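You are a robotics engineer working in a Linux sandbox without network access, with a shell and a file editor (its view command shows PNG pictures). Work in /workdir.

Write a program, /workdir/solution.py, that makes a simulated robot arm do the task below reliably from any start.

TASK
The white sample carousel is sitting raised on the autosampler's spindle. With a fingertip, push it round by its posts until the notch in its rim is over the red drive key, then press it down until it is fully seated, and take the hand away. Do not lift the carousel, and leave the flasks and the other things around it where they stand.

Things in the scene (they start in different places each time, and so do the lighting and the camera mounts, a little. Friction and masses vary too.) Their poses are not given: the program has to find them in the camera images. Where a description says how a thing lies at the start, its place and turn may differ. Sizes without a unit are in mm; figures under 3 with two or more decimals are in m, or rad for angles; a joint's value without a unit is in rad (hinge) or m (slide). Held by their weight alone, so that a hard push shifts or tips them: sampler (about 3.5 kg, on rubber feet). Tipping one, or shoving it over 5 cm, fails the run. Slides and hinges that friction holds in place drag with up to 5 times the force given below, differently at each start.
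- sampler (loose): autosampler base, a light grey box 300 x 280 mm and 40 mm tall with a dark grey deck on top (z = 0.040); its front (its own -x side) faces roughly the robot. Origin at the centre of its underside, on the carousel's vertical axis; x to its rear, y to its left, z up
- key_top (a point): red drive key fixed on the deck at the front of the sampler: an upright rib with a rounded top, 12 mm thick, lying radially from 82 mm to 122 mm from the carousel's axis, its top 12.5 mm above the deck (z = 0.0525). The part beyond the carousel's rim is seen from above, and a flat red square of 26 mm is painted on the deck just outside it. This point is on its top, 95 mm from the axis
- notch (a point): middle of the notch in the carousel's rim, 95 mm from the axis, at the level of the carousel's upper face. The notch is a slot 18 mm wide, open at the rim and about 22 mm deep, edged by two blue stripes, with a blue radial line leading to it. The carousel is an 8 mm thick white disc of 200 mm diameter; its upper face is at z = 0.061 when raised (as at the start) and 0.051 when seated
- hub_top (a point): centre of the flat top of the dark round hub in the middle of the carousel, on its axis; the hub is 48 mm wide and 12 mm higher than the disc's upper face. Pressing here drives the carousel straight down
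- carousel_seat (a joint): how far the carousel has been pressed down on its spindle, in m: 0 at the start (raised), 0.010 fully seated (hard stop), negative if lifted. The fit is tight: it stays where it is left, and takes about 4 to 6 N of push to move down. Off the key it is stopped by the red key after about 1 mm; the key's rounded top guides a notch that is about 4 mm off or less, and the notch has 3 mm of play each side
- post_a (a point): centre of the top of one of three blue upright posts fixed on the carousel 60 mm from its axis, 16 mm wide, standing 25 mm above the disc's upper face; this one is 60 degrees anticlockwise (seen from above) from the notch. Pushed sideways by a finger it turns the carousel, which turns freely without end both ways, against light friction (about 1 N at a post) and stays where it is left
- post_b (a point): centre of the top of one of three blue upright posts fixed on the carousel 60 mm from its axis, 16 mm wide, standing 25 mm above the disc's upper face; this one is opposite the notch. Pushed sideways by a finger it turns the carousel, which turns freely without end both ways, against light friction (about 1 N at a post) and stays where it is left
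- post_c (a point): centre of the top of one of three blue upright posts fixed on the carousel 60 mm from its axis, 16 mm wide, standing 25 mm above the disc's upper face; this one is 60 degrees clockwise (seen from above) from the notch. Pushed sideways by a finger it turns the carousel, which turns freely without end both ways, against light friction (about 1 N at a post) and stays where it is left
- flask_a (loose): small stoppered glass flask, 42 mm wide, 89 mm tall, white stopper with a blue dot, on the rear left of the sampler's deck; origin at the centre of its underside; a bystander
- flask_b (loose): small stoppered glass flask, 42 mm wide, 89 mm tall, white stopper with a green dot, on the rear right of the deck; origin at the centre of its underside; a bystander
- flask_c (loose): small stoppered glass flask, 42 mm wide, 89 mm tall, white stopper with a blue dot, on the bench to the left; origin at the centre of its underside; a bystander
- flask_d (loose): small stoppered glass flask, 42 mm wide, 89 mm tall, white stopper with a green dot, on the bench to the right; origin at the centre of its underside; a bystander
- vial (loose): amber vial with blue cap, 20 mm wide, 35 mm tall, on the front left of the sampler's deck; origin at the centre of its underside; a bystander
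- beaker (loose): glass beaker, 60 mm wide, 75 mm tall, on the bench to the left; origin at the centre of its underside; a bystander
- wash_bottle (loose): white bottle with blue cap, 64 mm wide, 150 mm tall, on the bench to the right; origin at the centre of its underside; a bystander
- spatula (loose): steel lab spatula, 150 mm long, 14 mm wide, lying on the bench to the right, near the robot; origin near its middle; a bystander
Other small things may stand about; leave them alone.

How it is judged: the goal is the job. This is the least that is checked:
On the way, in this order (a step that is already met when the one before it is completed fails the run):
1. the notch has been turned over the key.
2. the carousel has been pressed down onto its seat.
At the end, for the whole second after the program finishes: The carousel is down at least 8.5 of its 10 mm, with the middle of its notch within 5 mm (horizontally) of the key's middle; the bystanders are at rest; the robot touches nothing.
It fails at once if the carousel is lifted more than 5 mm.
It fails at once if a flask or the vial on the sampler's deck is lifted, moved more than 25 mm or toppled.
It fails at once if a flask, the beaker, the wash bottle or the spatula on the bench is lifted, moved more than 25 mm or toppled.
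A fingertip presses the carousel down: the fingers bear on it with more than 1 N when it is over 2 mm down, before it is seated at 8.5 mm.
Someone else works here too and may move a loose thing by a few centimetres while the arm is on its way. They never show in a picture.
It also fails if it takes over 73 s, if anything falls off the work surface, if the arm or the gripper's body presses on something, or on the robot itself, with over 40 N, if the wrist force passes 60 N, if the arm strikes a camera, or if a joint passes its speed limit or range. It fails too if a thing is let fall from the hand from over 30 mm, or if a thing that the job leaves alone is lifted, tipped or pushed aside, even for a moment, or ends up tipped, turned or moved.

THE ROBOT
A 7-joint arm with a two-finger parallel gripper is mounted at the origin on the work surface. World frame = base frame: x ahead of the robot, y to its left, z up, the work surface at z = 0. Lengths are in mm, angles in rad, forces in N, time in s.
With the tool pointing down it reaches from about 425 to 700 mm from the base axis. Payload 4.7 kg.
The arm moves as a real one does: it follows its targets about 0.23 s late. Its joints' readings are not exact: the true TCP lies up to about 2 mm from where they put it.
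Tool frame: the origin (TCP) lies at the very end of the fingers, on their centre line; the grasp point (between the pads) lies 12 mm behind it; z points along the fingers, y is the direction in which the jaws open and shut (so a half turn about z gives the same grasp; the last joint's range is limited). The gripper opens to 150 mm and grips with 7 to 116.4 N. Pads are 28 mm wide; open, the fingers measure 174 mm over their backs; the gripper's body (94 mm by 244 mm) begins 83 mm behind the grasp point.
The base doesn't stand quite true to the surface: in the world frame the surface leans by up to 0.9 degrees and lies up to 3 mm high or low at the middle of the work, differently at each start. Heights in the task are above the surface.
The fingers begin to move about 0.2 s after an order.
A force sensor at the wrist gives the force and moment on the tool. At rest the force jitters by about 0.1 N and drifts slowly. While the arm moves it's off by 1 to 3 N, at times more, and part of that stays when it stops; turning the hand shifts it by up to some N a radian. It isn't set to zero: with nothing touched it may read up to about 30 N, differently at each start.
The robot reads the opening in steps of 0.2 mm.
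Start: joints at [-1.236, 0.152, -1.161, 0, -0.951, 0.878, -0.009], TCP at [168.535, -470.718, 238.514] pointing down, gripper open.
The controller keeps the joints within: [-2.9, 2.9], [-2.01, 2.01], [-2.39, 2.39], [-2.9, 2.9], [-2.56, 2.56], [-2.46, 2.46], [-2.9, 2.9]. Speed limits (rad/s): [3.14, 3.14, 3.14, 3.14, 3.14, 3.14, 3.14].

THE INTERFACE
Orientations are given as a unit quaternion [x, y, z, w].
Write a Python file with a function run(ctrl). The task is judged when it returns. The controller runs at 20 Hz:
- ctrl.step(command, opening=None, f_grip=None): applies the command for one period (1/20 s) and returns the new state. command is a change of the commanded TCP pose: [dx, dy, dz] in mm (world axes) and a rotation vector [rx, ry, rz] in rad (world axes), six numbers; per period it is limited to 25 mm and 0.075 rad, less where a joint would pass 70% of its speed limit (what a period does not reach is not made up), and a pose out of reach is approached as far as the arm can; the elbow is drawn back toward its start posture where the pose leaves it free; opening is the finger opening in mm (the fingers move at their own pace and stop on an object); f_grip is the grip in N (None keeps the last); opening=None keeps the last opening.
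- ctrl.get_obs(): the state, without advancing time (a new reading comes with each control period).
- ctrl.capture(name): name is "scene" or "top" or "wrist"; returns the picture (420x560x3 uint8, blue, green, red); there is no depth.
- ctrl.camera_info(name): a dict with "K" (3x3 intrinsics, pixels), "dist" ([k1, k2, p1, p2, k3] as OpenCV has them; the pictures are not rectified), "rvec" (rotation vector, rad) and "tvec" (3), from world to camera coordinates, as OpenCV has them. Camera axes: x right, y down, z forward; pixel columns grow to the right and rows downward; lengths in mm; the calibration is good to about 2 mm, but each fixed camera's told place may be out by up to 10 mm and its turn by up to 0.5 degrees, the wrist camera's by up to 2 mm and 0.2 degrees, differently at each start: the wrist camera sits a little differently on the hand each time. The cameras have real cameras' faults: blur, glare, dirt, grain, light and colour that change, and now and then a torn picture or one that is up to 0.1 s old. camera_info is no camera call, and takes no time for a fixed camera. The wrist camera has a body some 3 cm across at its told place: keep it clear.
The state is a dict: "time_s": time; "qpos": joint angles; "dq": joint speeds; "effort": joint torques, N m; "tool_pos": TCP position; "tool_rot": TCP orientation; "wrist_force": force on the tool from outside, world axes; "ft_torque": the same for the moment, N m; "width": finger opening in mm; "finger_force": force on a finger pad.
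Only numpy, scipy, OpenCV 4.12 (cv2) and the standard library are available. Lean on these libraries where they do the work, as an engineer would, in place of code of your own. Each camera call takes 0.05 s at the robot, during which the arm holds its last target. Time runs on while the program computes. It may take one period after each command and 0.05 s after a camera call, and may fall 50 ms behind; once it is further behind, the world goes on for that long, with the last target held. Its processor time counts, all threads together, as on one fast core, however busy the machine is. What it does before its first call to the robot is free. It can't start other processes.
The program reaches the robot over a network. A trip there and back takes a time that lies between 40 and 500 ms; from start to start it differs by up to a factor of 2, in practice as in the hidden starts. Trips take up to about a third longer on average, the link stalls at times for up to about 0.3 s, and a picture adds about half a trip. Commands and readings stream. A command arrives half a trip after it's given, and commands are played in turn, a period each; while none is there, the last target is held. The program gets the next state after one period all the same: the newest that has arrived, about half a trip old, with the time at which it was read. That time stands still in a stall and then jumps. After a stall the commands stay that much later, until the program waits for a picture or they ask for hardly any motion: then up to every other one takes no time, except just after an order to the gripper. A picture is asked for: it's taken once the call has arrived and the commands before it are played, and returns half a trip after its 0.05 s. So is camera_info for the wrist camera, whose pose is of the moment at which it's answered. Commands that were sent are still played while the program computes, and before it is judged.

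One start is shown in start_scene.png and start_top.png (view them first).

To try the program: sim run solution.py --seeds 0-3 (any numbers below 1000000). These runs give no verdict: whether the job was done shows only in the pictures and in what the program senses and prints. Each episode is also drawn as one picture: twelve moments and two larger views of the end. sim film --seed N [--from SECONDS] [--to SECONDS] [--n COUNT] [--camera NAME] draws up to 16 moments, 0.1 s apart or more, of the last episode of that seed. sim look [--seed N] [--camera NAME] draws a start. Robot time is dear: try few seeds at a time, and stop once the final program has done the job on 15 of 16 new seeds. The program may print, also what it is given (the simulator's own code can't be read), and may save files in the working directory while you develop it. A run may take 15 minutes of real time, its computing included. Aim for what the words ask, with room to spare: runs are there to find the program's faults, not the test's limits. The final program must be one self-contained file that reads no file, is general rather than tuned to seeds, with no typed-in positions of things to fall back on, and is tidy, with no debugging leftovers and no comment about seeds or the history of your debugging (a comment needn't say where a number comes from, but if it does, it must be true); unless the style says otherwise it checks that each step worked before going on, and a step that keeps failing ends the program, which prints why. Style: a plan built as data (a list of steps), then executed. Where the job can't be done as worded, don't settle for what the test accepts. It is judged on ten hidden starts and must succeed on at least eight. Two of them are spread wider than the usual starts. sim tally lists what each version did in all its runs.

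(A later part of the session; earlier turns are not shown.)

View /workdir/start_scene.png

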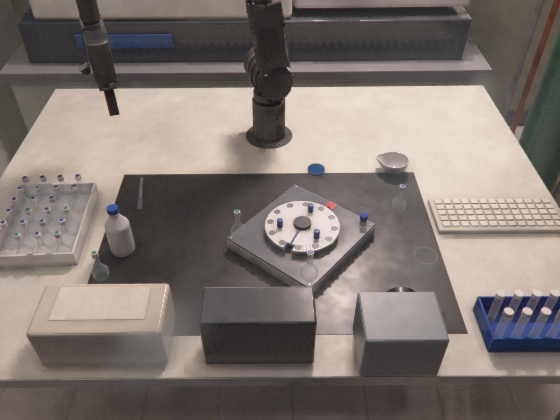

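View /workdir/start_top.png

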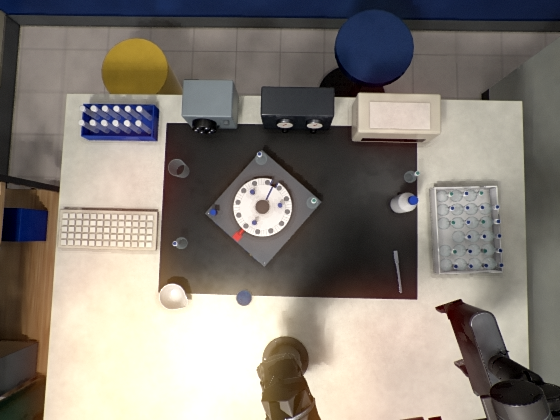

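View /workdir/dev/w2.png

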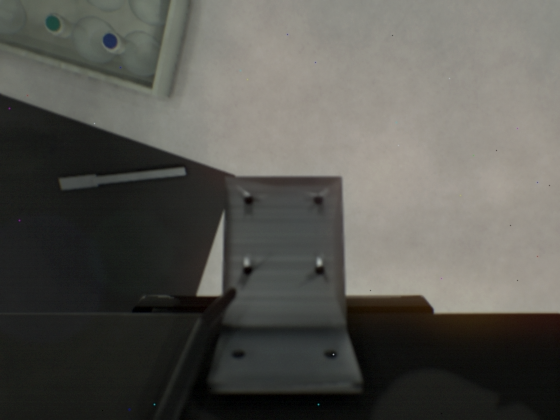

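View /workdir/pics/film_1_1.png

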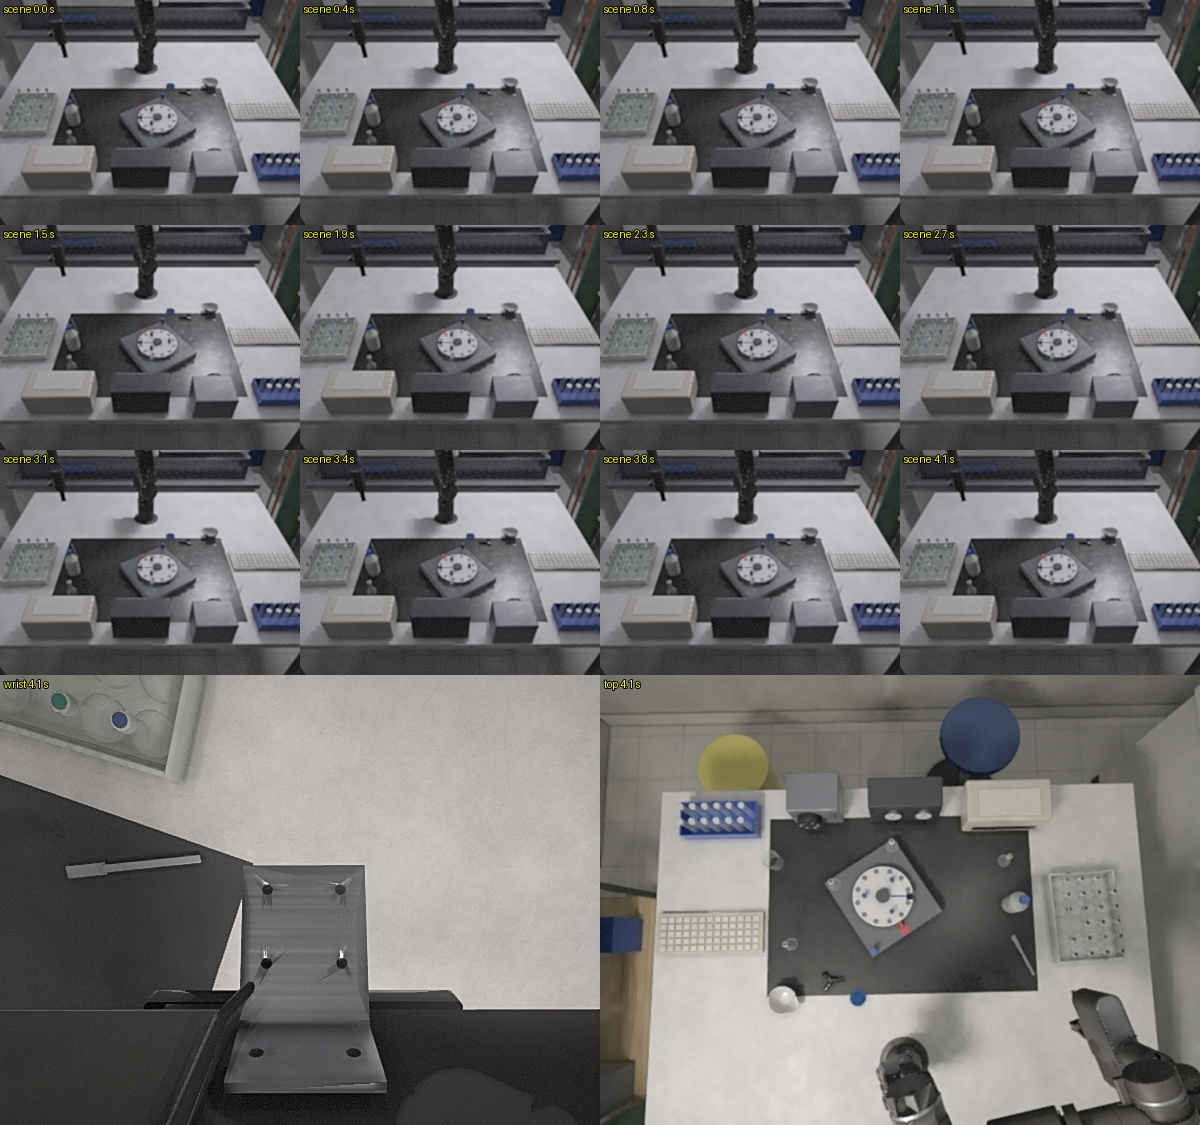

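```bash
cd /workdir; cat > dev/p2.py <<'E'
import numpy as np, cv2, pickle, time
from scipy.spatial.transform import Rotation as R
np.set_printoptions(precision=2,suppress=True,linewidth=200)
def rect(img,i,z,c,half,s):
    g=np.arange(-half,half+1e-6,s); X,Y=np.meshgrid(g+c[0],g+c[1])
    P=np.stack([X,Y,np.full_like(X,z)],-1).reshape(-1,3)
    uv=cv2.projectPoints(P,i['rvec'],i['tvec'],i['K'],i['dist'])[0].reshape(*X.shape,2).astype(np.float32)
    return cv2.remap(img,uv,None,cv2.INTER_LINEAR)
def down(y): return R.from_euler('z',y)*R.from_euler('x',np.pi)
def run(ctrl):
    D={'shots':[],'log':[]}
    i=ctrl.camera_info('top'); im=ctrl.capture('top'); D['top']=(im,i)
    g=cv2.cvtColor(rect(im,i,61,(550,0),360,4),cv2.COLOR_BGR2GRAY).astype(np.float32)
    a=np.arange(-120,121,4); r=np.hypot(*np.meshgrid(a,a)); T=((r>24)&(r<100)).astype(np.float32)
    m=cv2.matchTemplate(g,T,cv2.TM_CCOEFF_NORMED); _,v,_,l=cv2.minMaxLoc(m)
    c=np.array([550-360+120+4*l[0],-360+120+4*l[1]],float); print(v,c)
    o=ctrl.get_obs(); S={'p':o['tool_pos'].copy(),'R':R.from_quat(o['tool_rot'])}
    def step(d):
        o=ctrl.step(d,opening=0); D['log'].append((S['p'].copy(),S['R'].as_quat(),o)); return o
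    def go(p,yaw,T,settle=20):
        p=np.array(p,float); dp=p-S['p']; dr=(down(yaw)*S['R'].inv()).as_rotvec(); n=int(T*20)
        s=np.diff((1-np.cos(np.linspace(0,np.pi,n+1)))/2)
        for k in s:
            S['p']=S['p']+dp*k; S['R']=R.from_rotvec(dr*k)*S['R']; step(np.r_[dp*k,dr*k])
        for k in range(settle): o=step(np.zeros(6))
        print(round(o['time_s'],2),p,o['tool_pos']-p,np.degrees((R.from_quat(o['tool_rot'])*S['R'].inv()).as_rotvec()),o['qpos'],o['wrist_force'])
    def shot(n='wrist'):
        im=ctrl.capture(n); i=ctrl.camera_info(n); D['shots'].append((n,im,i,ctrl.get_obs()))
    def over(z,yaw,off): return [c[0]+off*np.cos(yaw),c[1]+off*np.sin(yaw),z]
    go(over(330,np.pi,100),np.pi,3); shot()
    go(over(330,np.pi/2,100),np.pi/2,2); shot()
    go(over(200,np.pi/2,76),np.pi/2,1.5); shot()
    go(over(110,np.pi/2,60),np.pi/2,1.5); shot(); shot('scene')
    go(over(110,np.pi,60),np.pi,2); shot(); shot('scene')
    go(over(110,1.5*np.pi,60),1.5*np.pi,2); shot()
    go(over(110,1.75*np.pi,60),1.75*np.pi,2); shot()
    go(over(110,1.5*np.pi,0),1.5*np.pi,2); shot()
    go(over(90,1.5*np.pi,0),1.5*np.pi,1)
    f0=ctrl.get_obs()['wrist_force'].copy()
    for k in range(200):
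        S['p']=S['p']+[0,0,-.2]; o=step([0,0,-.2,0,0,0])
        if k%3==0: print(o['time_s'],round(S['p'][2],2),o['tool_pos'],o['wrist_force']-f0)
        if o['wrist_force'][2]-f0[2]>15: break
    for k in range(20):
        o=step(np.zeros(6))
        if k%3==0: print(o['time_s'],round(S['p'][2],2),o['tool_pos'],o['wrist_force']-f0)
    go(over(110,1.5*np.pi,0),1.5*np.pi,1)
    D['c']=c
    pickle.dump(D,open('/workdir/dev/p2.pkl','wb'))
E
sim run dev/p2.py --seeds 1
python3 - <<'E'
import pickle,cv2,numpy as np
D=pickle.load(open('/workdir/dev/p2.pkl','rb'))
W=[s[1] for s in D['shots'] if s[0]=='wrist']; W.append(W[0]*0)
cv2.imwrite('/workdir/dev/a.png',np.vstack([np.hstack(W[k:k+3]) for k in (0,3,6)]))
S=[cv2.resize(s[1][60:290,180:400],None,fx=4,fy=4,interpolation=cv2.INTER_CUBIC) for s in D['shots'] if s[0]=='scene']
cv2.imwrite('/workdir/dev/b.png',np.hstack(S))
E
```

```text
seed 1: ran (40.77 s)
  peaks (forces smoothed over 0.04 s; joint_speed as a share of its limit): {'wrist_N': 22.28, 'joint_speed': 0.42}
  printed:
    0.8694198727607727 [542.  72.]
    4.12 [442.  72. 330.] [ 2.17 -4.09  8.62] [-0.27 -1.07  0.24] [ 0.15  0.05 -1.03 -0.01 -1.02  1.02  0.14] [  3.11 -12.08  -3.14]
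    7.38 [542. 172. 330.] [ 2.81 -3.94  9.15] [-1.07  0.18  0.23] [ 0.3   0.43 -0.63 -0.02 -0.84  1.26  1.86] [  2.14 -13.88  -2.94]
    10.14 [542. 148. 200.] [ 1.98 -3.98  8.8 ] [-1.07  0.26  0.25] [ 0.26  0.33 -1.04 -0.02 -0.86  0.93  1.83] [  2.38 -14.05  -2.66]
    12.9 [542. 132. 110.] [ 2.78 -3.88  8.7 ] [-1.06  0.19  0.25] [ 0.24  0.34 -1.23 -0.02 -0.83  0.75  1.8 ] [  2.42 -13.79  -2.54]
    16.32 [482.  72. 110.] [ 2.13 -4.    8.64] [-0.26 -1.07  0.3 ] [ 0.14  0.12 -1.48 -0.01 -0.89  0.64  0.13] [  3.26 -11.87  -2.93]
    19.73 [542.  12. 110.] [ 2.18 -3.95  8.62] [ 1.08 -0.26  0.25] [-0.01  0.28 -1.3   0.02 -0.85  0.71 -1.58] [  1.22 -11.07  -3.02]
    22.99 [584.43  29.57 110.  ] [ 2.25 -3.85  8.69] [0.95 0.57 0.26] [ 0.02  0.41 -1.13  0.02 -0.81  0.79 -2.34] [  0.51 -11.87  -2.79]
    26.24 [542.  72. 110.] [ 2.22 -4.09  8.69] [ 1.06 -0.26  0.25] [ 0.1   0.29 -1.28  0.02 -0.85  0.71 -1.47] [  1.77 -11.01  -2.93]
    28.5 [542.  72.  90.] [ 2.19 -3.63  8.63] [ 1.12 -0.26  0.25] [ 0.1   0.3  -1.32  0.02 -0.83  0.68 -1.47] [  1.56 -11.15  -2.62]
    28.55 89.8 [544.14  68.39  98.65] [-0.17 -0.25 -0.13]
    28.7 89.2 [544.19  68.33  98.66] [-0.02 -0.11 -0.2 ]
    28.8417 88.6 [544.06  68.36  98.49] [-0.08 -0.01  0.05]
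    29.0 88.0 [544.2   68.33  98.12] [0.02 0.03 0.09]
    29.15 87.4 [544.17  68.36  97.14] [ 0.06  0.11 -0.32]
    29.3 86.8 [544.2   68.34  96.61] [-0.14  0.04 -0.23]
    29.45 86.2 [544.19  68.39  96.09] [-0.05  0.12 -0.07]
    29.5917 85.6 [544.19  68.36  95.54] [ 0.13 -0.05  0.01]
    29.75 85.0 [544.18  68.36  94.93] [ 0.01 -0.03  0.1 ]
    29.9 84.4 [544.18  68.36  94.33] [-0.09 -0.01 -0.1 ]
    30.05 83.8 [544.19  68.37  93.73] [-0.27 -0.09  0.13]
    30.2 83.2 [544.21  68.35  93.14] [-0.27 -0.   -0.19]
    30.3417 82.6 [544.14  68.36  92.56] [-0.16  0.2  -0.14]
    30.5 82.0 [544.14  68.32  91.92] [-0.08  0.13  0.03]
    30.65 81.4 [544.16  68.34  91.31] [0.02 0.2  0.26]
    30.8 80.8 [544.21  67.94  90.72] [-0.11 -0.14  0.14]
    30.9417 80.2 [544.25  67.85  90.18] [-0.06 -0.01 -0.35]
    31.1 79.6 [544.24  67.92  89.54] [ 0.17 -0.07 -0.06]
    31.2417 79.0 [544.24  67.87  88.97] [-0.2   0.03  0.06]
    31.3917 78.4 [544.18  67.91  88.34] [-0.26  0.14  0.06]
    31.5417 77.8 [544.22  67.92  87.78] [-0.02 -0.   -0.04]
    31.7 77.2 [544.2   67.89  87.13] [-0.43 -0.2   0.13]
    31.8417 76.6 [544.19  67.89  86.55] [-0.26 -0.1   0.15]
    32.0 76.0 [544.21  67.91  85.93] [-0.21 -0.02  0.01]
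    32.1417 75.4 [544.2   67.91  85.35] [-0.07  0.01 -0.17]
    32.2917 74.8 [544.22  67.88  84.76] [-0.19 -0.11  0.14]
    32.45 74.2 [544.17  67.9   84.12] [-0.33  0.07 -0.09]
    32.6 73.6 [544.18  67.88  83.5 ] [-0.24 -0.11 -0.14]
    32.75 73.0 [544.22  67.87  82.93] [-0.49 -0.19  0.13]
    32.9 72.4 [544.22  67.88  82.35] [-0.23  0.14  0.03]
    33.05 71.8 [544.22  67.9   81.74] [-0.2  -0.11  0.27]
    33.2 71.2 [544.21  67.88  81.13] [-0.23 -0.23  0.17]
    33.35 70.6 [544.18  67.87  80.51] [-0.35 -0.06 -0.03]
    33.5 70.0 [544.25  67.87  79.95] [-0.23 -0.05  0.16]
    33.65 69.4 [544.23  67.9   79.37] [-0.34  0.07  0.14]
    33.7917 68.8 [544.2   67.89  78.77] [-0.08 -0.05 -0.03]
    33.95 68.2 [544.22  67.89  78.14] [-0.27 -0.22  0.01]
    34.1 67.6 [544.21  67.87  77.53] [-0.35  0.06 -0.12]
    34.2417 67.0 [544.21  67.89  76.96] [-0.35 -0.11  0.21]
    34.4 66.4 [544.18  67.88  76.3 ] [-0.21 -0.16 -0.28]
    34.5417 65.8 [544.18  67.88  75.74] [-0.12  0.03  0.17]
    34.7 65.2 [544.23  67.88  75.15] [-0.22 -0.13  0.2 ]
    34.85 64.6 [544.22  67.86  74.53] [-0.22 -0.16  0.02]
    34.9917 64.0 [544.21  67.85  73.95] [-0.2  -0.31  0.13]
    35.1417 63.4 [544.23  67.88  73.4 ] [-0.02 -0.08  0.03]
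    35.3 62.8 [544.21  67.87  72.98] [-0.6   0.03  1.88]
    35.45 62.2 [544.26  67.88  72.89] [-1.24 -0.05  4.76]
    35.5917 61.6 [544.28  67.85  72.84] [-1.8  -0.23  7.03]
    35.7333 61.0 [544.31  67.86  72.76] [-2.12 -0.42  9.25]
    35.9 60.4 [544.37  67.84  72.24] [-2.28 -0.11  9.83]
    36.0417 59.8 [544.47  67.9   72.04] [-2.75 -0.09 11.44]
    36.2 59.2 [544.58  67.95  71.83] [-3.21 -0.09 13.35]
    36.35 58.6 [544.64  67.96  71.6 ] [-3.42 -0.1  15.24]
    36.4 58.6 [544.71  67.99  71.56] [-3.51 -0.13 15.92]
    36.55 58.6 [544.78  68.07  71.38] [-3.91 -0.1  17.56]
    36.7 58.6 [544.88  68.05  71.33] [-4.11  0.01 18.51]
    36.8417 58.6 [544.84  68.09  71.28] [-4.06  0.03 18.79]
    36.9917 58.6 [544.87  68.07  71.29] [-4.04 -0.03 18.75]
    37.15 58.6 [544.87  68.08  71.26] [-3.91 -0.03 18.86]
    37.3 58.6 [544.86  68.1   71.28] [-4.24 -0.08 18.9 ]
    39.34 [542.  72. 110.] [ 2.13 -3.49  8.62] [ 1.12 -0.25  0.26] [ 0.1   0.29 -1.28  0.02 -0.84  0.72 -1.47] [  1.49 -10.91  -2.76]
seed 1 drawn, picture: /workdir/pics/film_2_1.png
1 run
```

View /workdir/dev/a.png

View /workdir/dev/b.png

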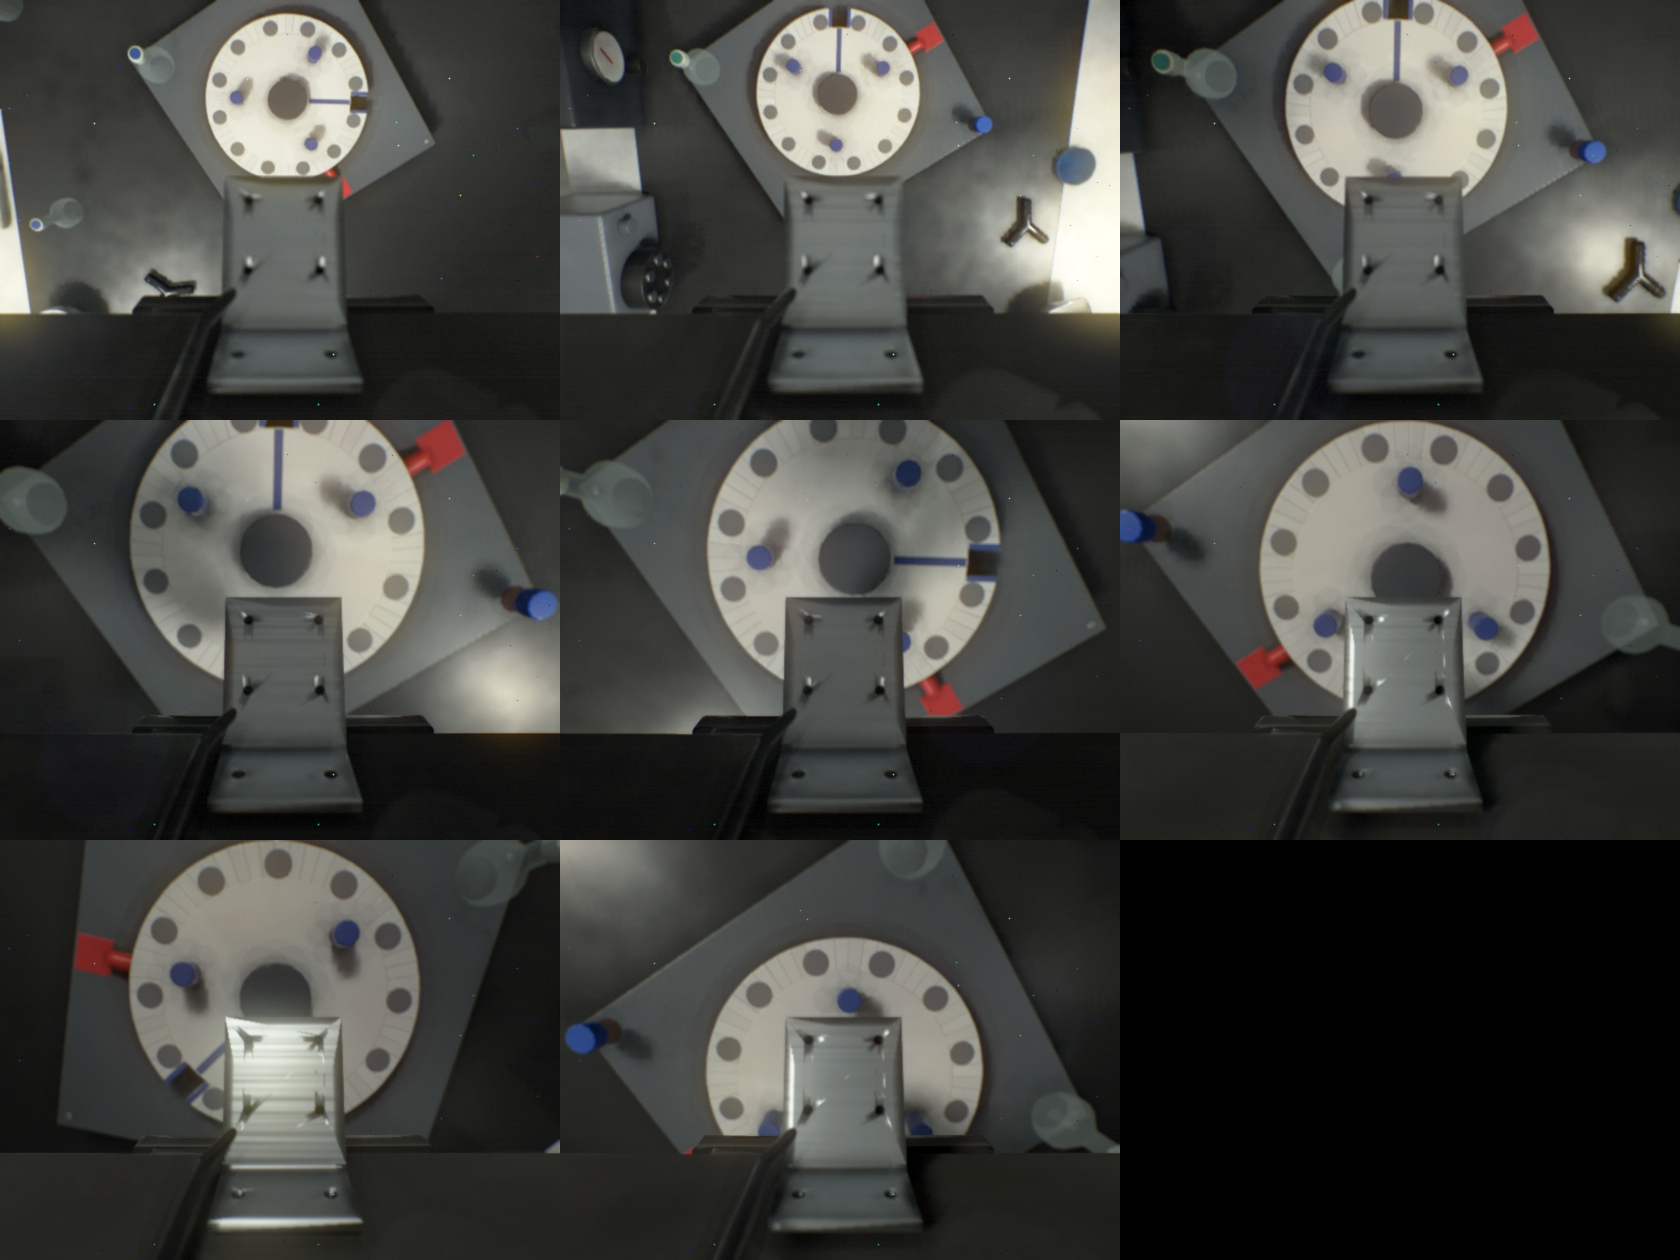

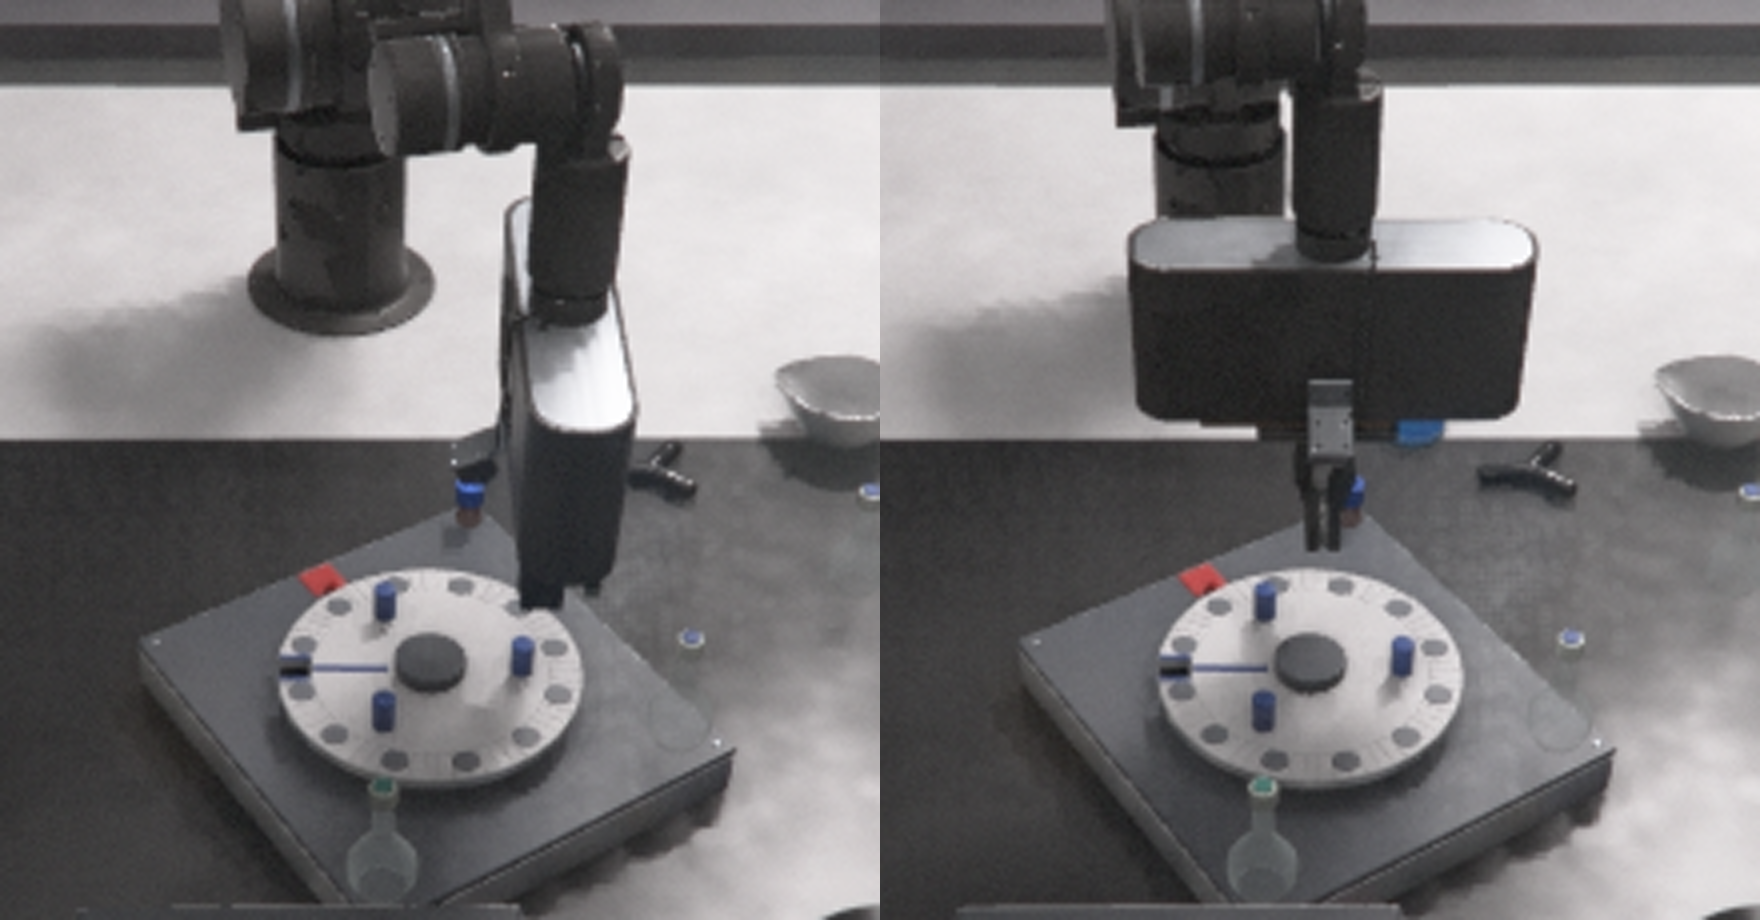

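```bash
cd /workdir; cat > dev/an.py <<'E'
import pickle,cv2,numpy as np,sys
sys.path.insert(0,'dev')
from p2 import *
D=pickle.load(open('/workdir/dev/p2.pkl','rb'))
for n,im,i,o in D['shots']:
    if n!='wrist': continue
    Rm=R.from_rotvec(np.ravel(i['rvec'])); c=-Rm.inv().apply(i['tvec']); Rt=R.from_quat(o['tool_rot'])
    print(Rt.inv().apply(c-o['tool_pos']),np.degrees((Rt.inv()*Rm.inv()).as_rotvec()))
for p,q,o in D['log'][50:82]: print(o['time_s'],p,o['tool_pos']-p,o['wrist_force'])
S=[s for s in D['shots'] if s[0]=='wrist']
cv2.imwrite('dev/a.png',np.hstack([rect(S[3][1],S[3][2],61,(542,72),160,.4),rect(S[3][1],S[3][2],40,(542,72),160,.4)]))
E
python3 dev/an.py
for s in $(seq 10 25); do sim look --seed $s --camera top; done | awk '{print $2}' > dev/l.txt
python3 - <<'E'
import cv2,numpy as np
L=[cv2.resize(cv2.imread(l.strip())[110:310,150:400],None,fx=1.7,fy=1.7) for l in open('/workdir/dev/l.txt')]
cv2.imwrite('/workdir/dev/b.png',np.vstack([np.hstack(L[k:k+4]) for k in range(0,16,4)]))
E
```

View /workdir/dev/a.png

View /workdir/dev/b.png

```text
[ -76.17    1.91 -202.35] [-10.81  10.82 -89.61]
[ -76.17    1.92 -202.34] [-10.81  10.81 -89.61]
[ -76.15    1.91 -202.33] [-10.81  10.82 -89.61]
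[ -76.14    1.91 -202.34] [-10.81  10.82 -89.61]
[ -76.13    1.88 -202.31] [-10.82  10.82 -89.61]
[ -76.15    1.92 -202.35] [-10.81  10.82 -89.61]
[ -76.17    1.92 -202.35] [-10.81  10.81 -89.61]
[ -76.16    1.91 -202.33] [-10.81  10.82 -89.61]
2.6667 [426.98  42.64 324.54] [-32.37 -56.62  -3.35] [  3.58 -12.02  -1.83]
2.725 [430.08  48.71 325.67] [-29.9  -50.65  -2.35] [  3.78 -13.16  -2.39]
2.775 [432.85  54.11 326.67] [-28.17 -46.04  -1.65] [  3.17 -12.2   -2.  ]
2.825 [435.25  58.82 327.55] [-26.4  -41.97  -0.91] [  3.43 -12.22  -2.46]
2.875 [437.3   62.82 328.29] [-24.52 -38.17  -0.12] [  3.41 -11.57  -3.05]
2.925 [438.99  66.11 328.91] [-22.59 -33.86   0.61] [  3.04 -11.69  -2.53]
2.9667 [440.3   68.68 329.38] [-21.14 -30.68   1.2 ] [  2.96 -11.95  -2.74]
3.0167 [441.24  70.52 329.73] [-18.9  -26.11   2.07] [  2.71 -11.27  -3.37]
3.0667 [441.81  71.63 329.93] [-15.44 -22.1    3.22] [  2.99 -11.76  -2.96]
3.125 [442.  72. 330.] [-11.22 -17.72   4.61] [  3.65 -12.14  -2.34]
3.175 [442.  72. 330.] [ -8.12 -14.2    5.57] [  3.71 -11.87  -2.82]
3.2167 [442.  72. 330.] [ -5.93 -11.8    6.21] [  3.94 -11.55  -2.99]
3.275 [442.  72. 330.] [-3.49 -9.18  6.94] [  3.87 -11.59  -3.12]
3.325 [442.  72. 330.] [-1.92 -7.61  7.39] [  3.35 -11.61  -2.92]
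3.375 [442.  72. 330.] [-0.83 -6.54  7.71] [  3.23 -11.84  -2.96]
3.425 [442.  72. 330.] [ 0.   -5.85  7.97] [  3.65 -11.71  -2.77]
3.475 [442.  72. 330.] [ 0.64 -5.38  8.15] [  3.56 -12.03  -2.87]
3.525 [442.  72. 330.] [ 1.05 -5.05  8.29] [  3.13 -12.04  -2.86]
3.575 [442.  72. 330.] [ 1.38 -4.87  8.41] [  3.47 -12.12  -3.02]
3.6167 [442.  72. 330.] [ 1.57 -4.72  8.47] [  3.48 -11.93  -3.12]
3.6667 [442.  72. 330.] [ 1.75 -4.59  8.52] [  3.23 -11.9   -3.07]
3.7167 [442.  72. 330.] [ 1.87 -4.49  8.54] [  3.23 -12.14  -2.98]
3.775 [442.  72. 330.] [ 1.99 -4.43  8.58] [  3.35 -12.03  -2.92]
3.825 [442.  72. 330.] [ 2.04 -4.33  8.6 ] [  3.31 -12.    -3.18]
3.8667 [442.  72. 330.] [ 2.04 -4.28  8.61] [  3.24 -11.9   -3.19]
3.9167 [442.  72. 330.] [ 2.08 -4.24  8.61] [  3.2  -11.81  -3.  ]
3.9667 [442.  72. 330.] [ 2.12 -4.16  8.62] [  3.43 -12.01  -3.03]
4.025 [442.  72. 330.] [ 2.14 -4.14  8.64] [  2.96 -12.14  -2.99]
4.0667 [442.  72. 330.] [ 2.19 -4.13  8.65] [  3.49 -11.86  -2.92]
4.125 [442.  72. 330.] [ 2.17 -4.09  8.62] [  3.11 -12.08  -3.14]
4.4333 [442.15  72.15 330.  ] [ 2.07 -4.21  8.68] [  3.27 -11.98  -2.97]
4.4917 [442.62  72.62 330.  ] [ 1.62 -4.65  8.68] [  3.2  -11.86  -3.11]
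```

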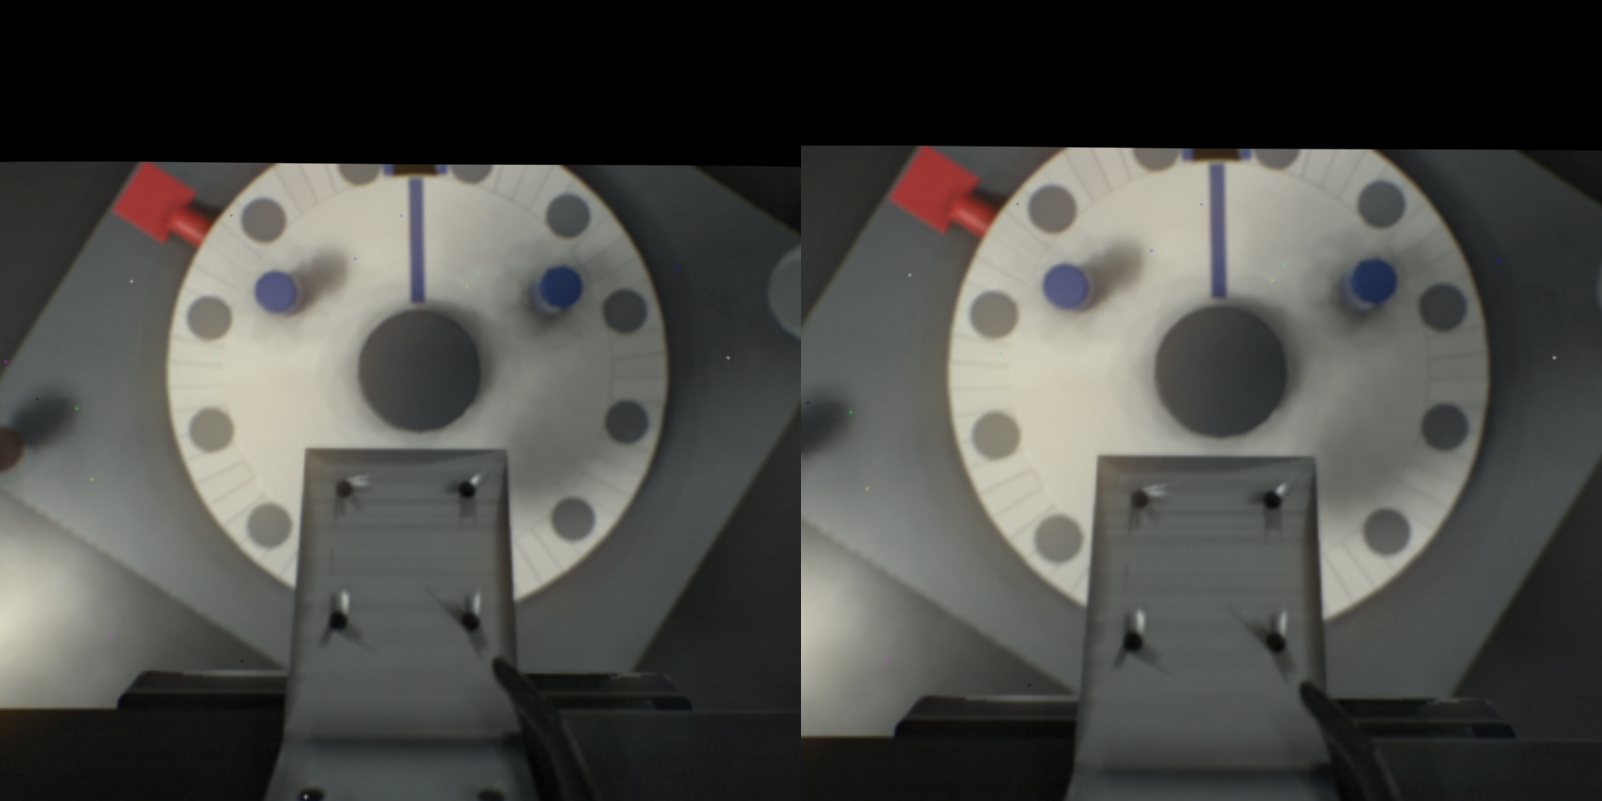

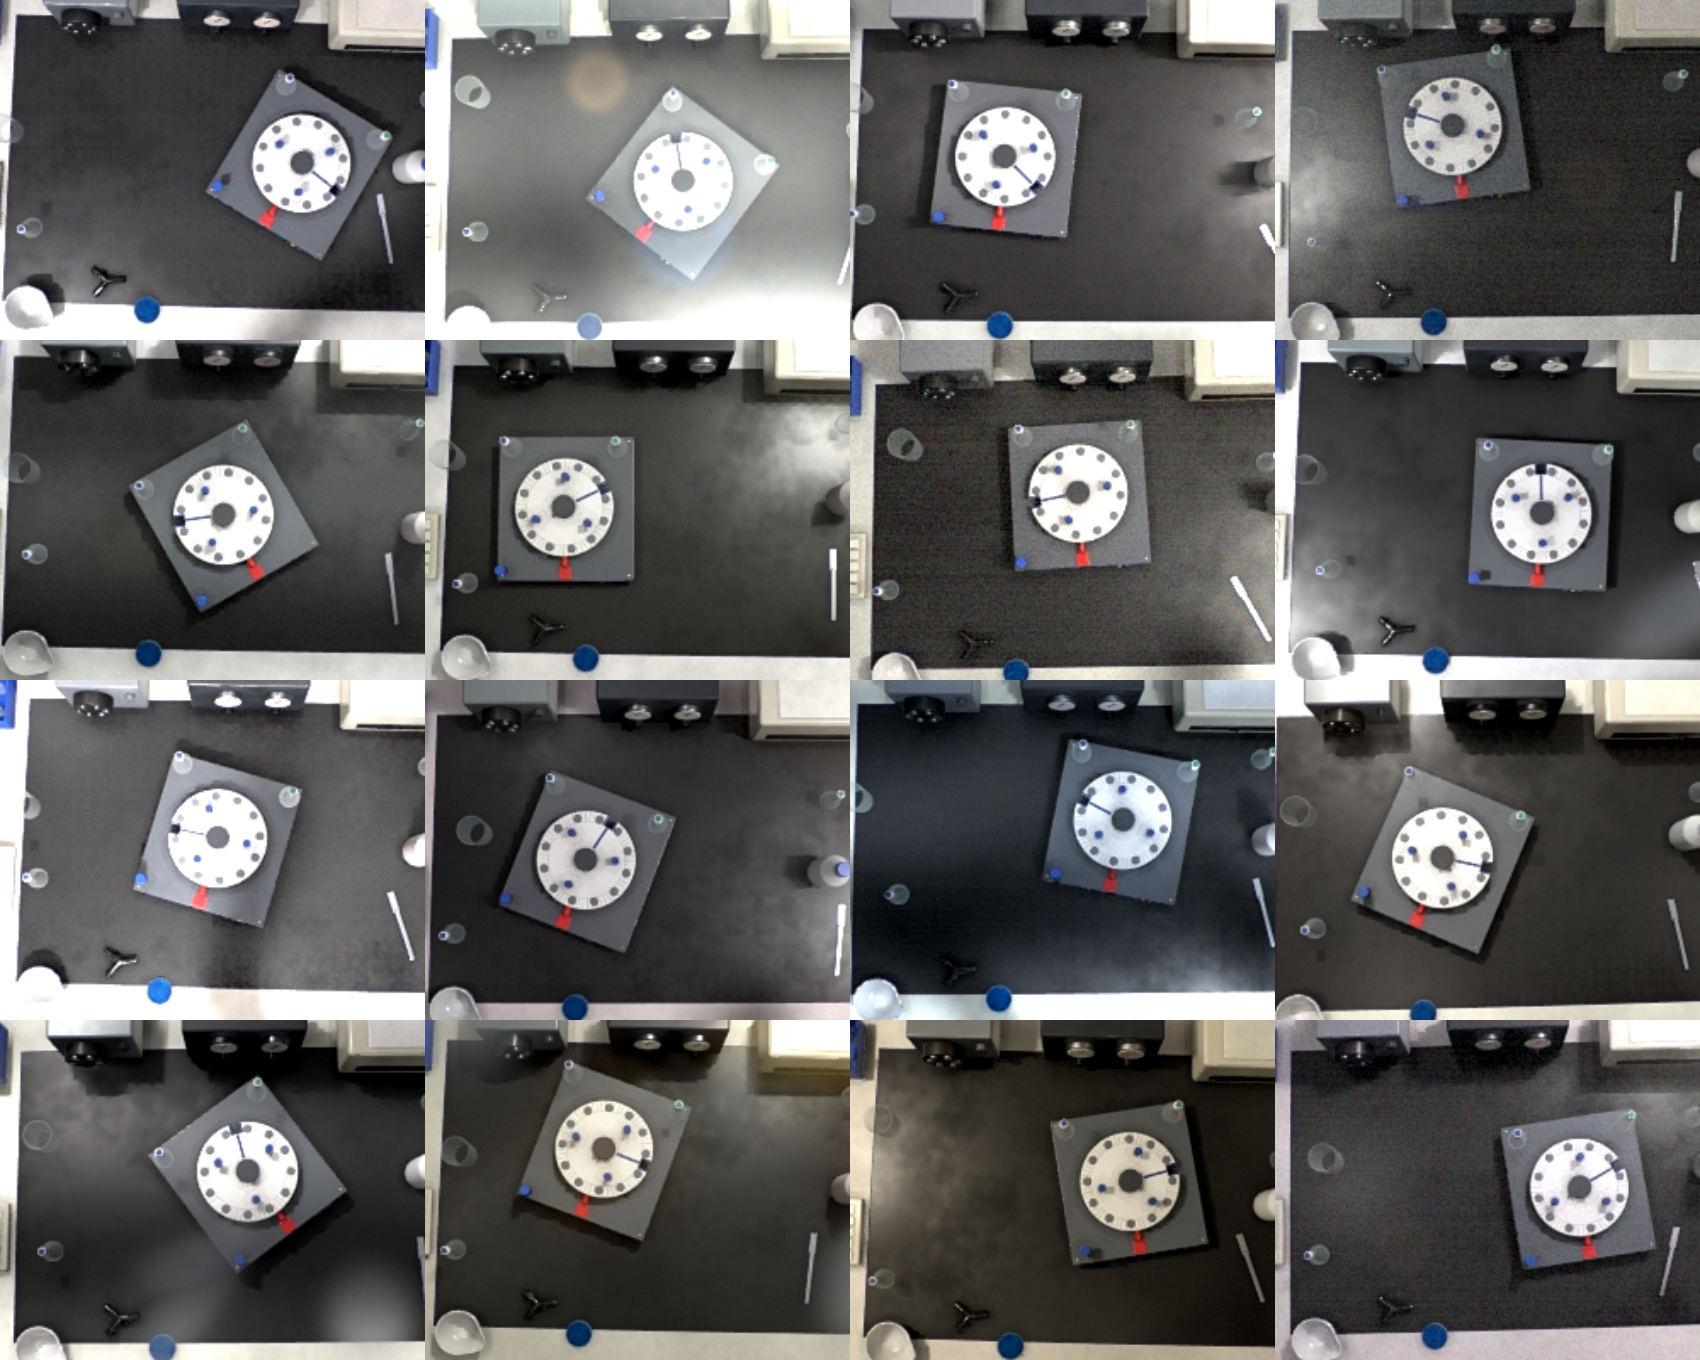

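```bash
cd /workdir; for s in $(seq 10 21); do sim look --seed $s --camera wrist; done | awk '{print $2}' > dev/l.txt
python3 - <<'E'
import cv2,numpy as np
L=[cv2.imread(l.strip()) for l in open('/workdir/dev/l.txt')]
P=np.array([(0,298),(118,298),(118,282),(196,282),(208,262),(208,160),(360,160),(362,282),(450,282),(450,298),(559,298)])
for i in L: cv2.polylines(i,[P],False,(0,255,0),1)
cv2.imwrite('/workdir/dev/b.png',np.vstack([np.hstack(L[k:k+3]) for k in range(0,12,3)]))
E
```

View /workdir/dev/b.png

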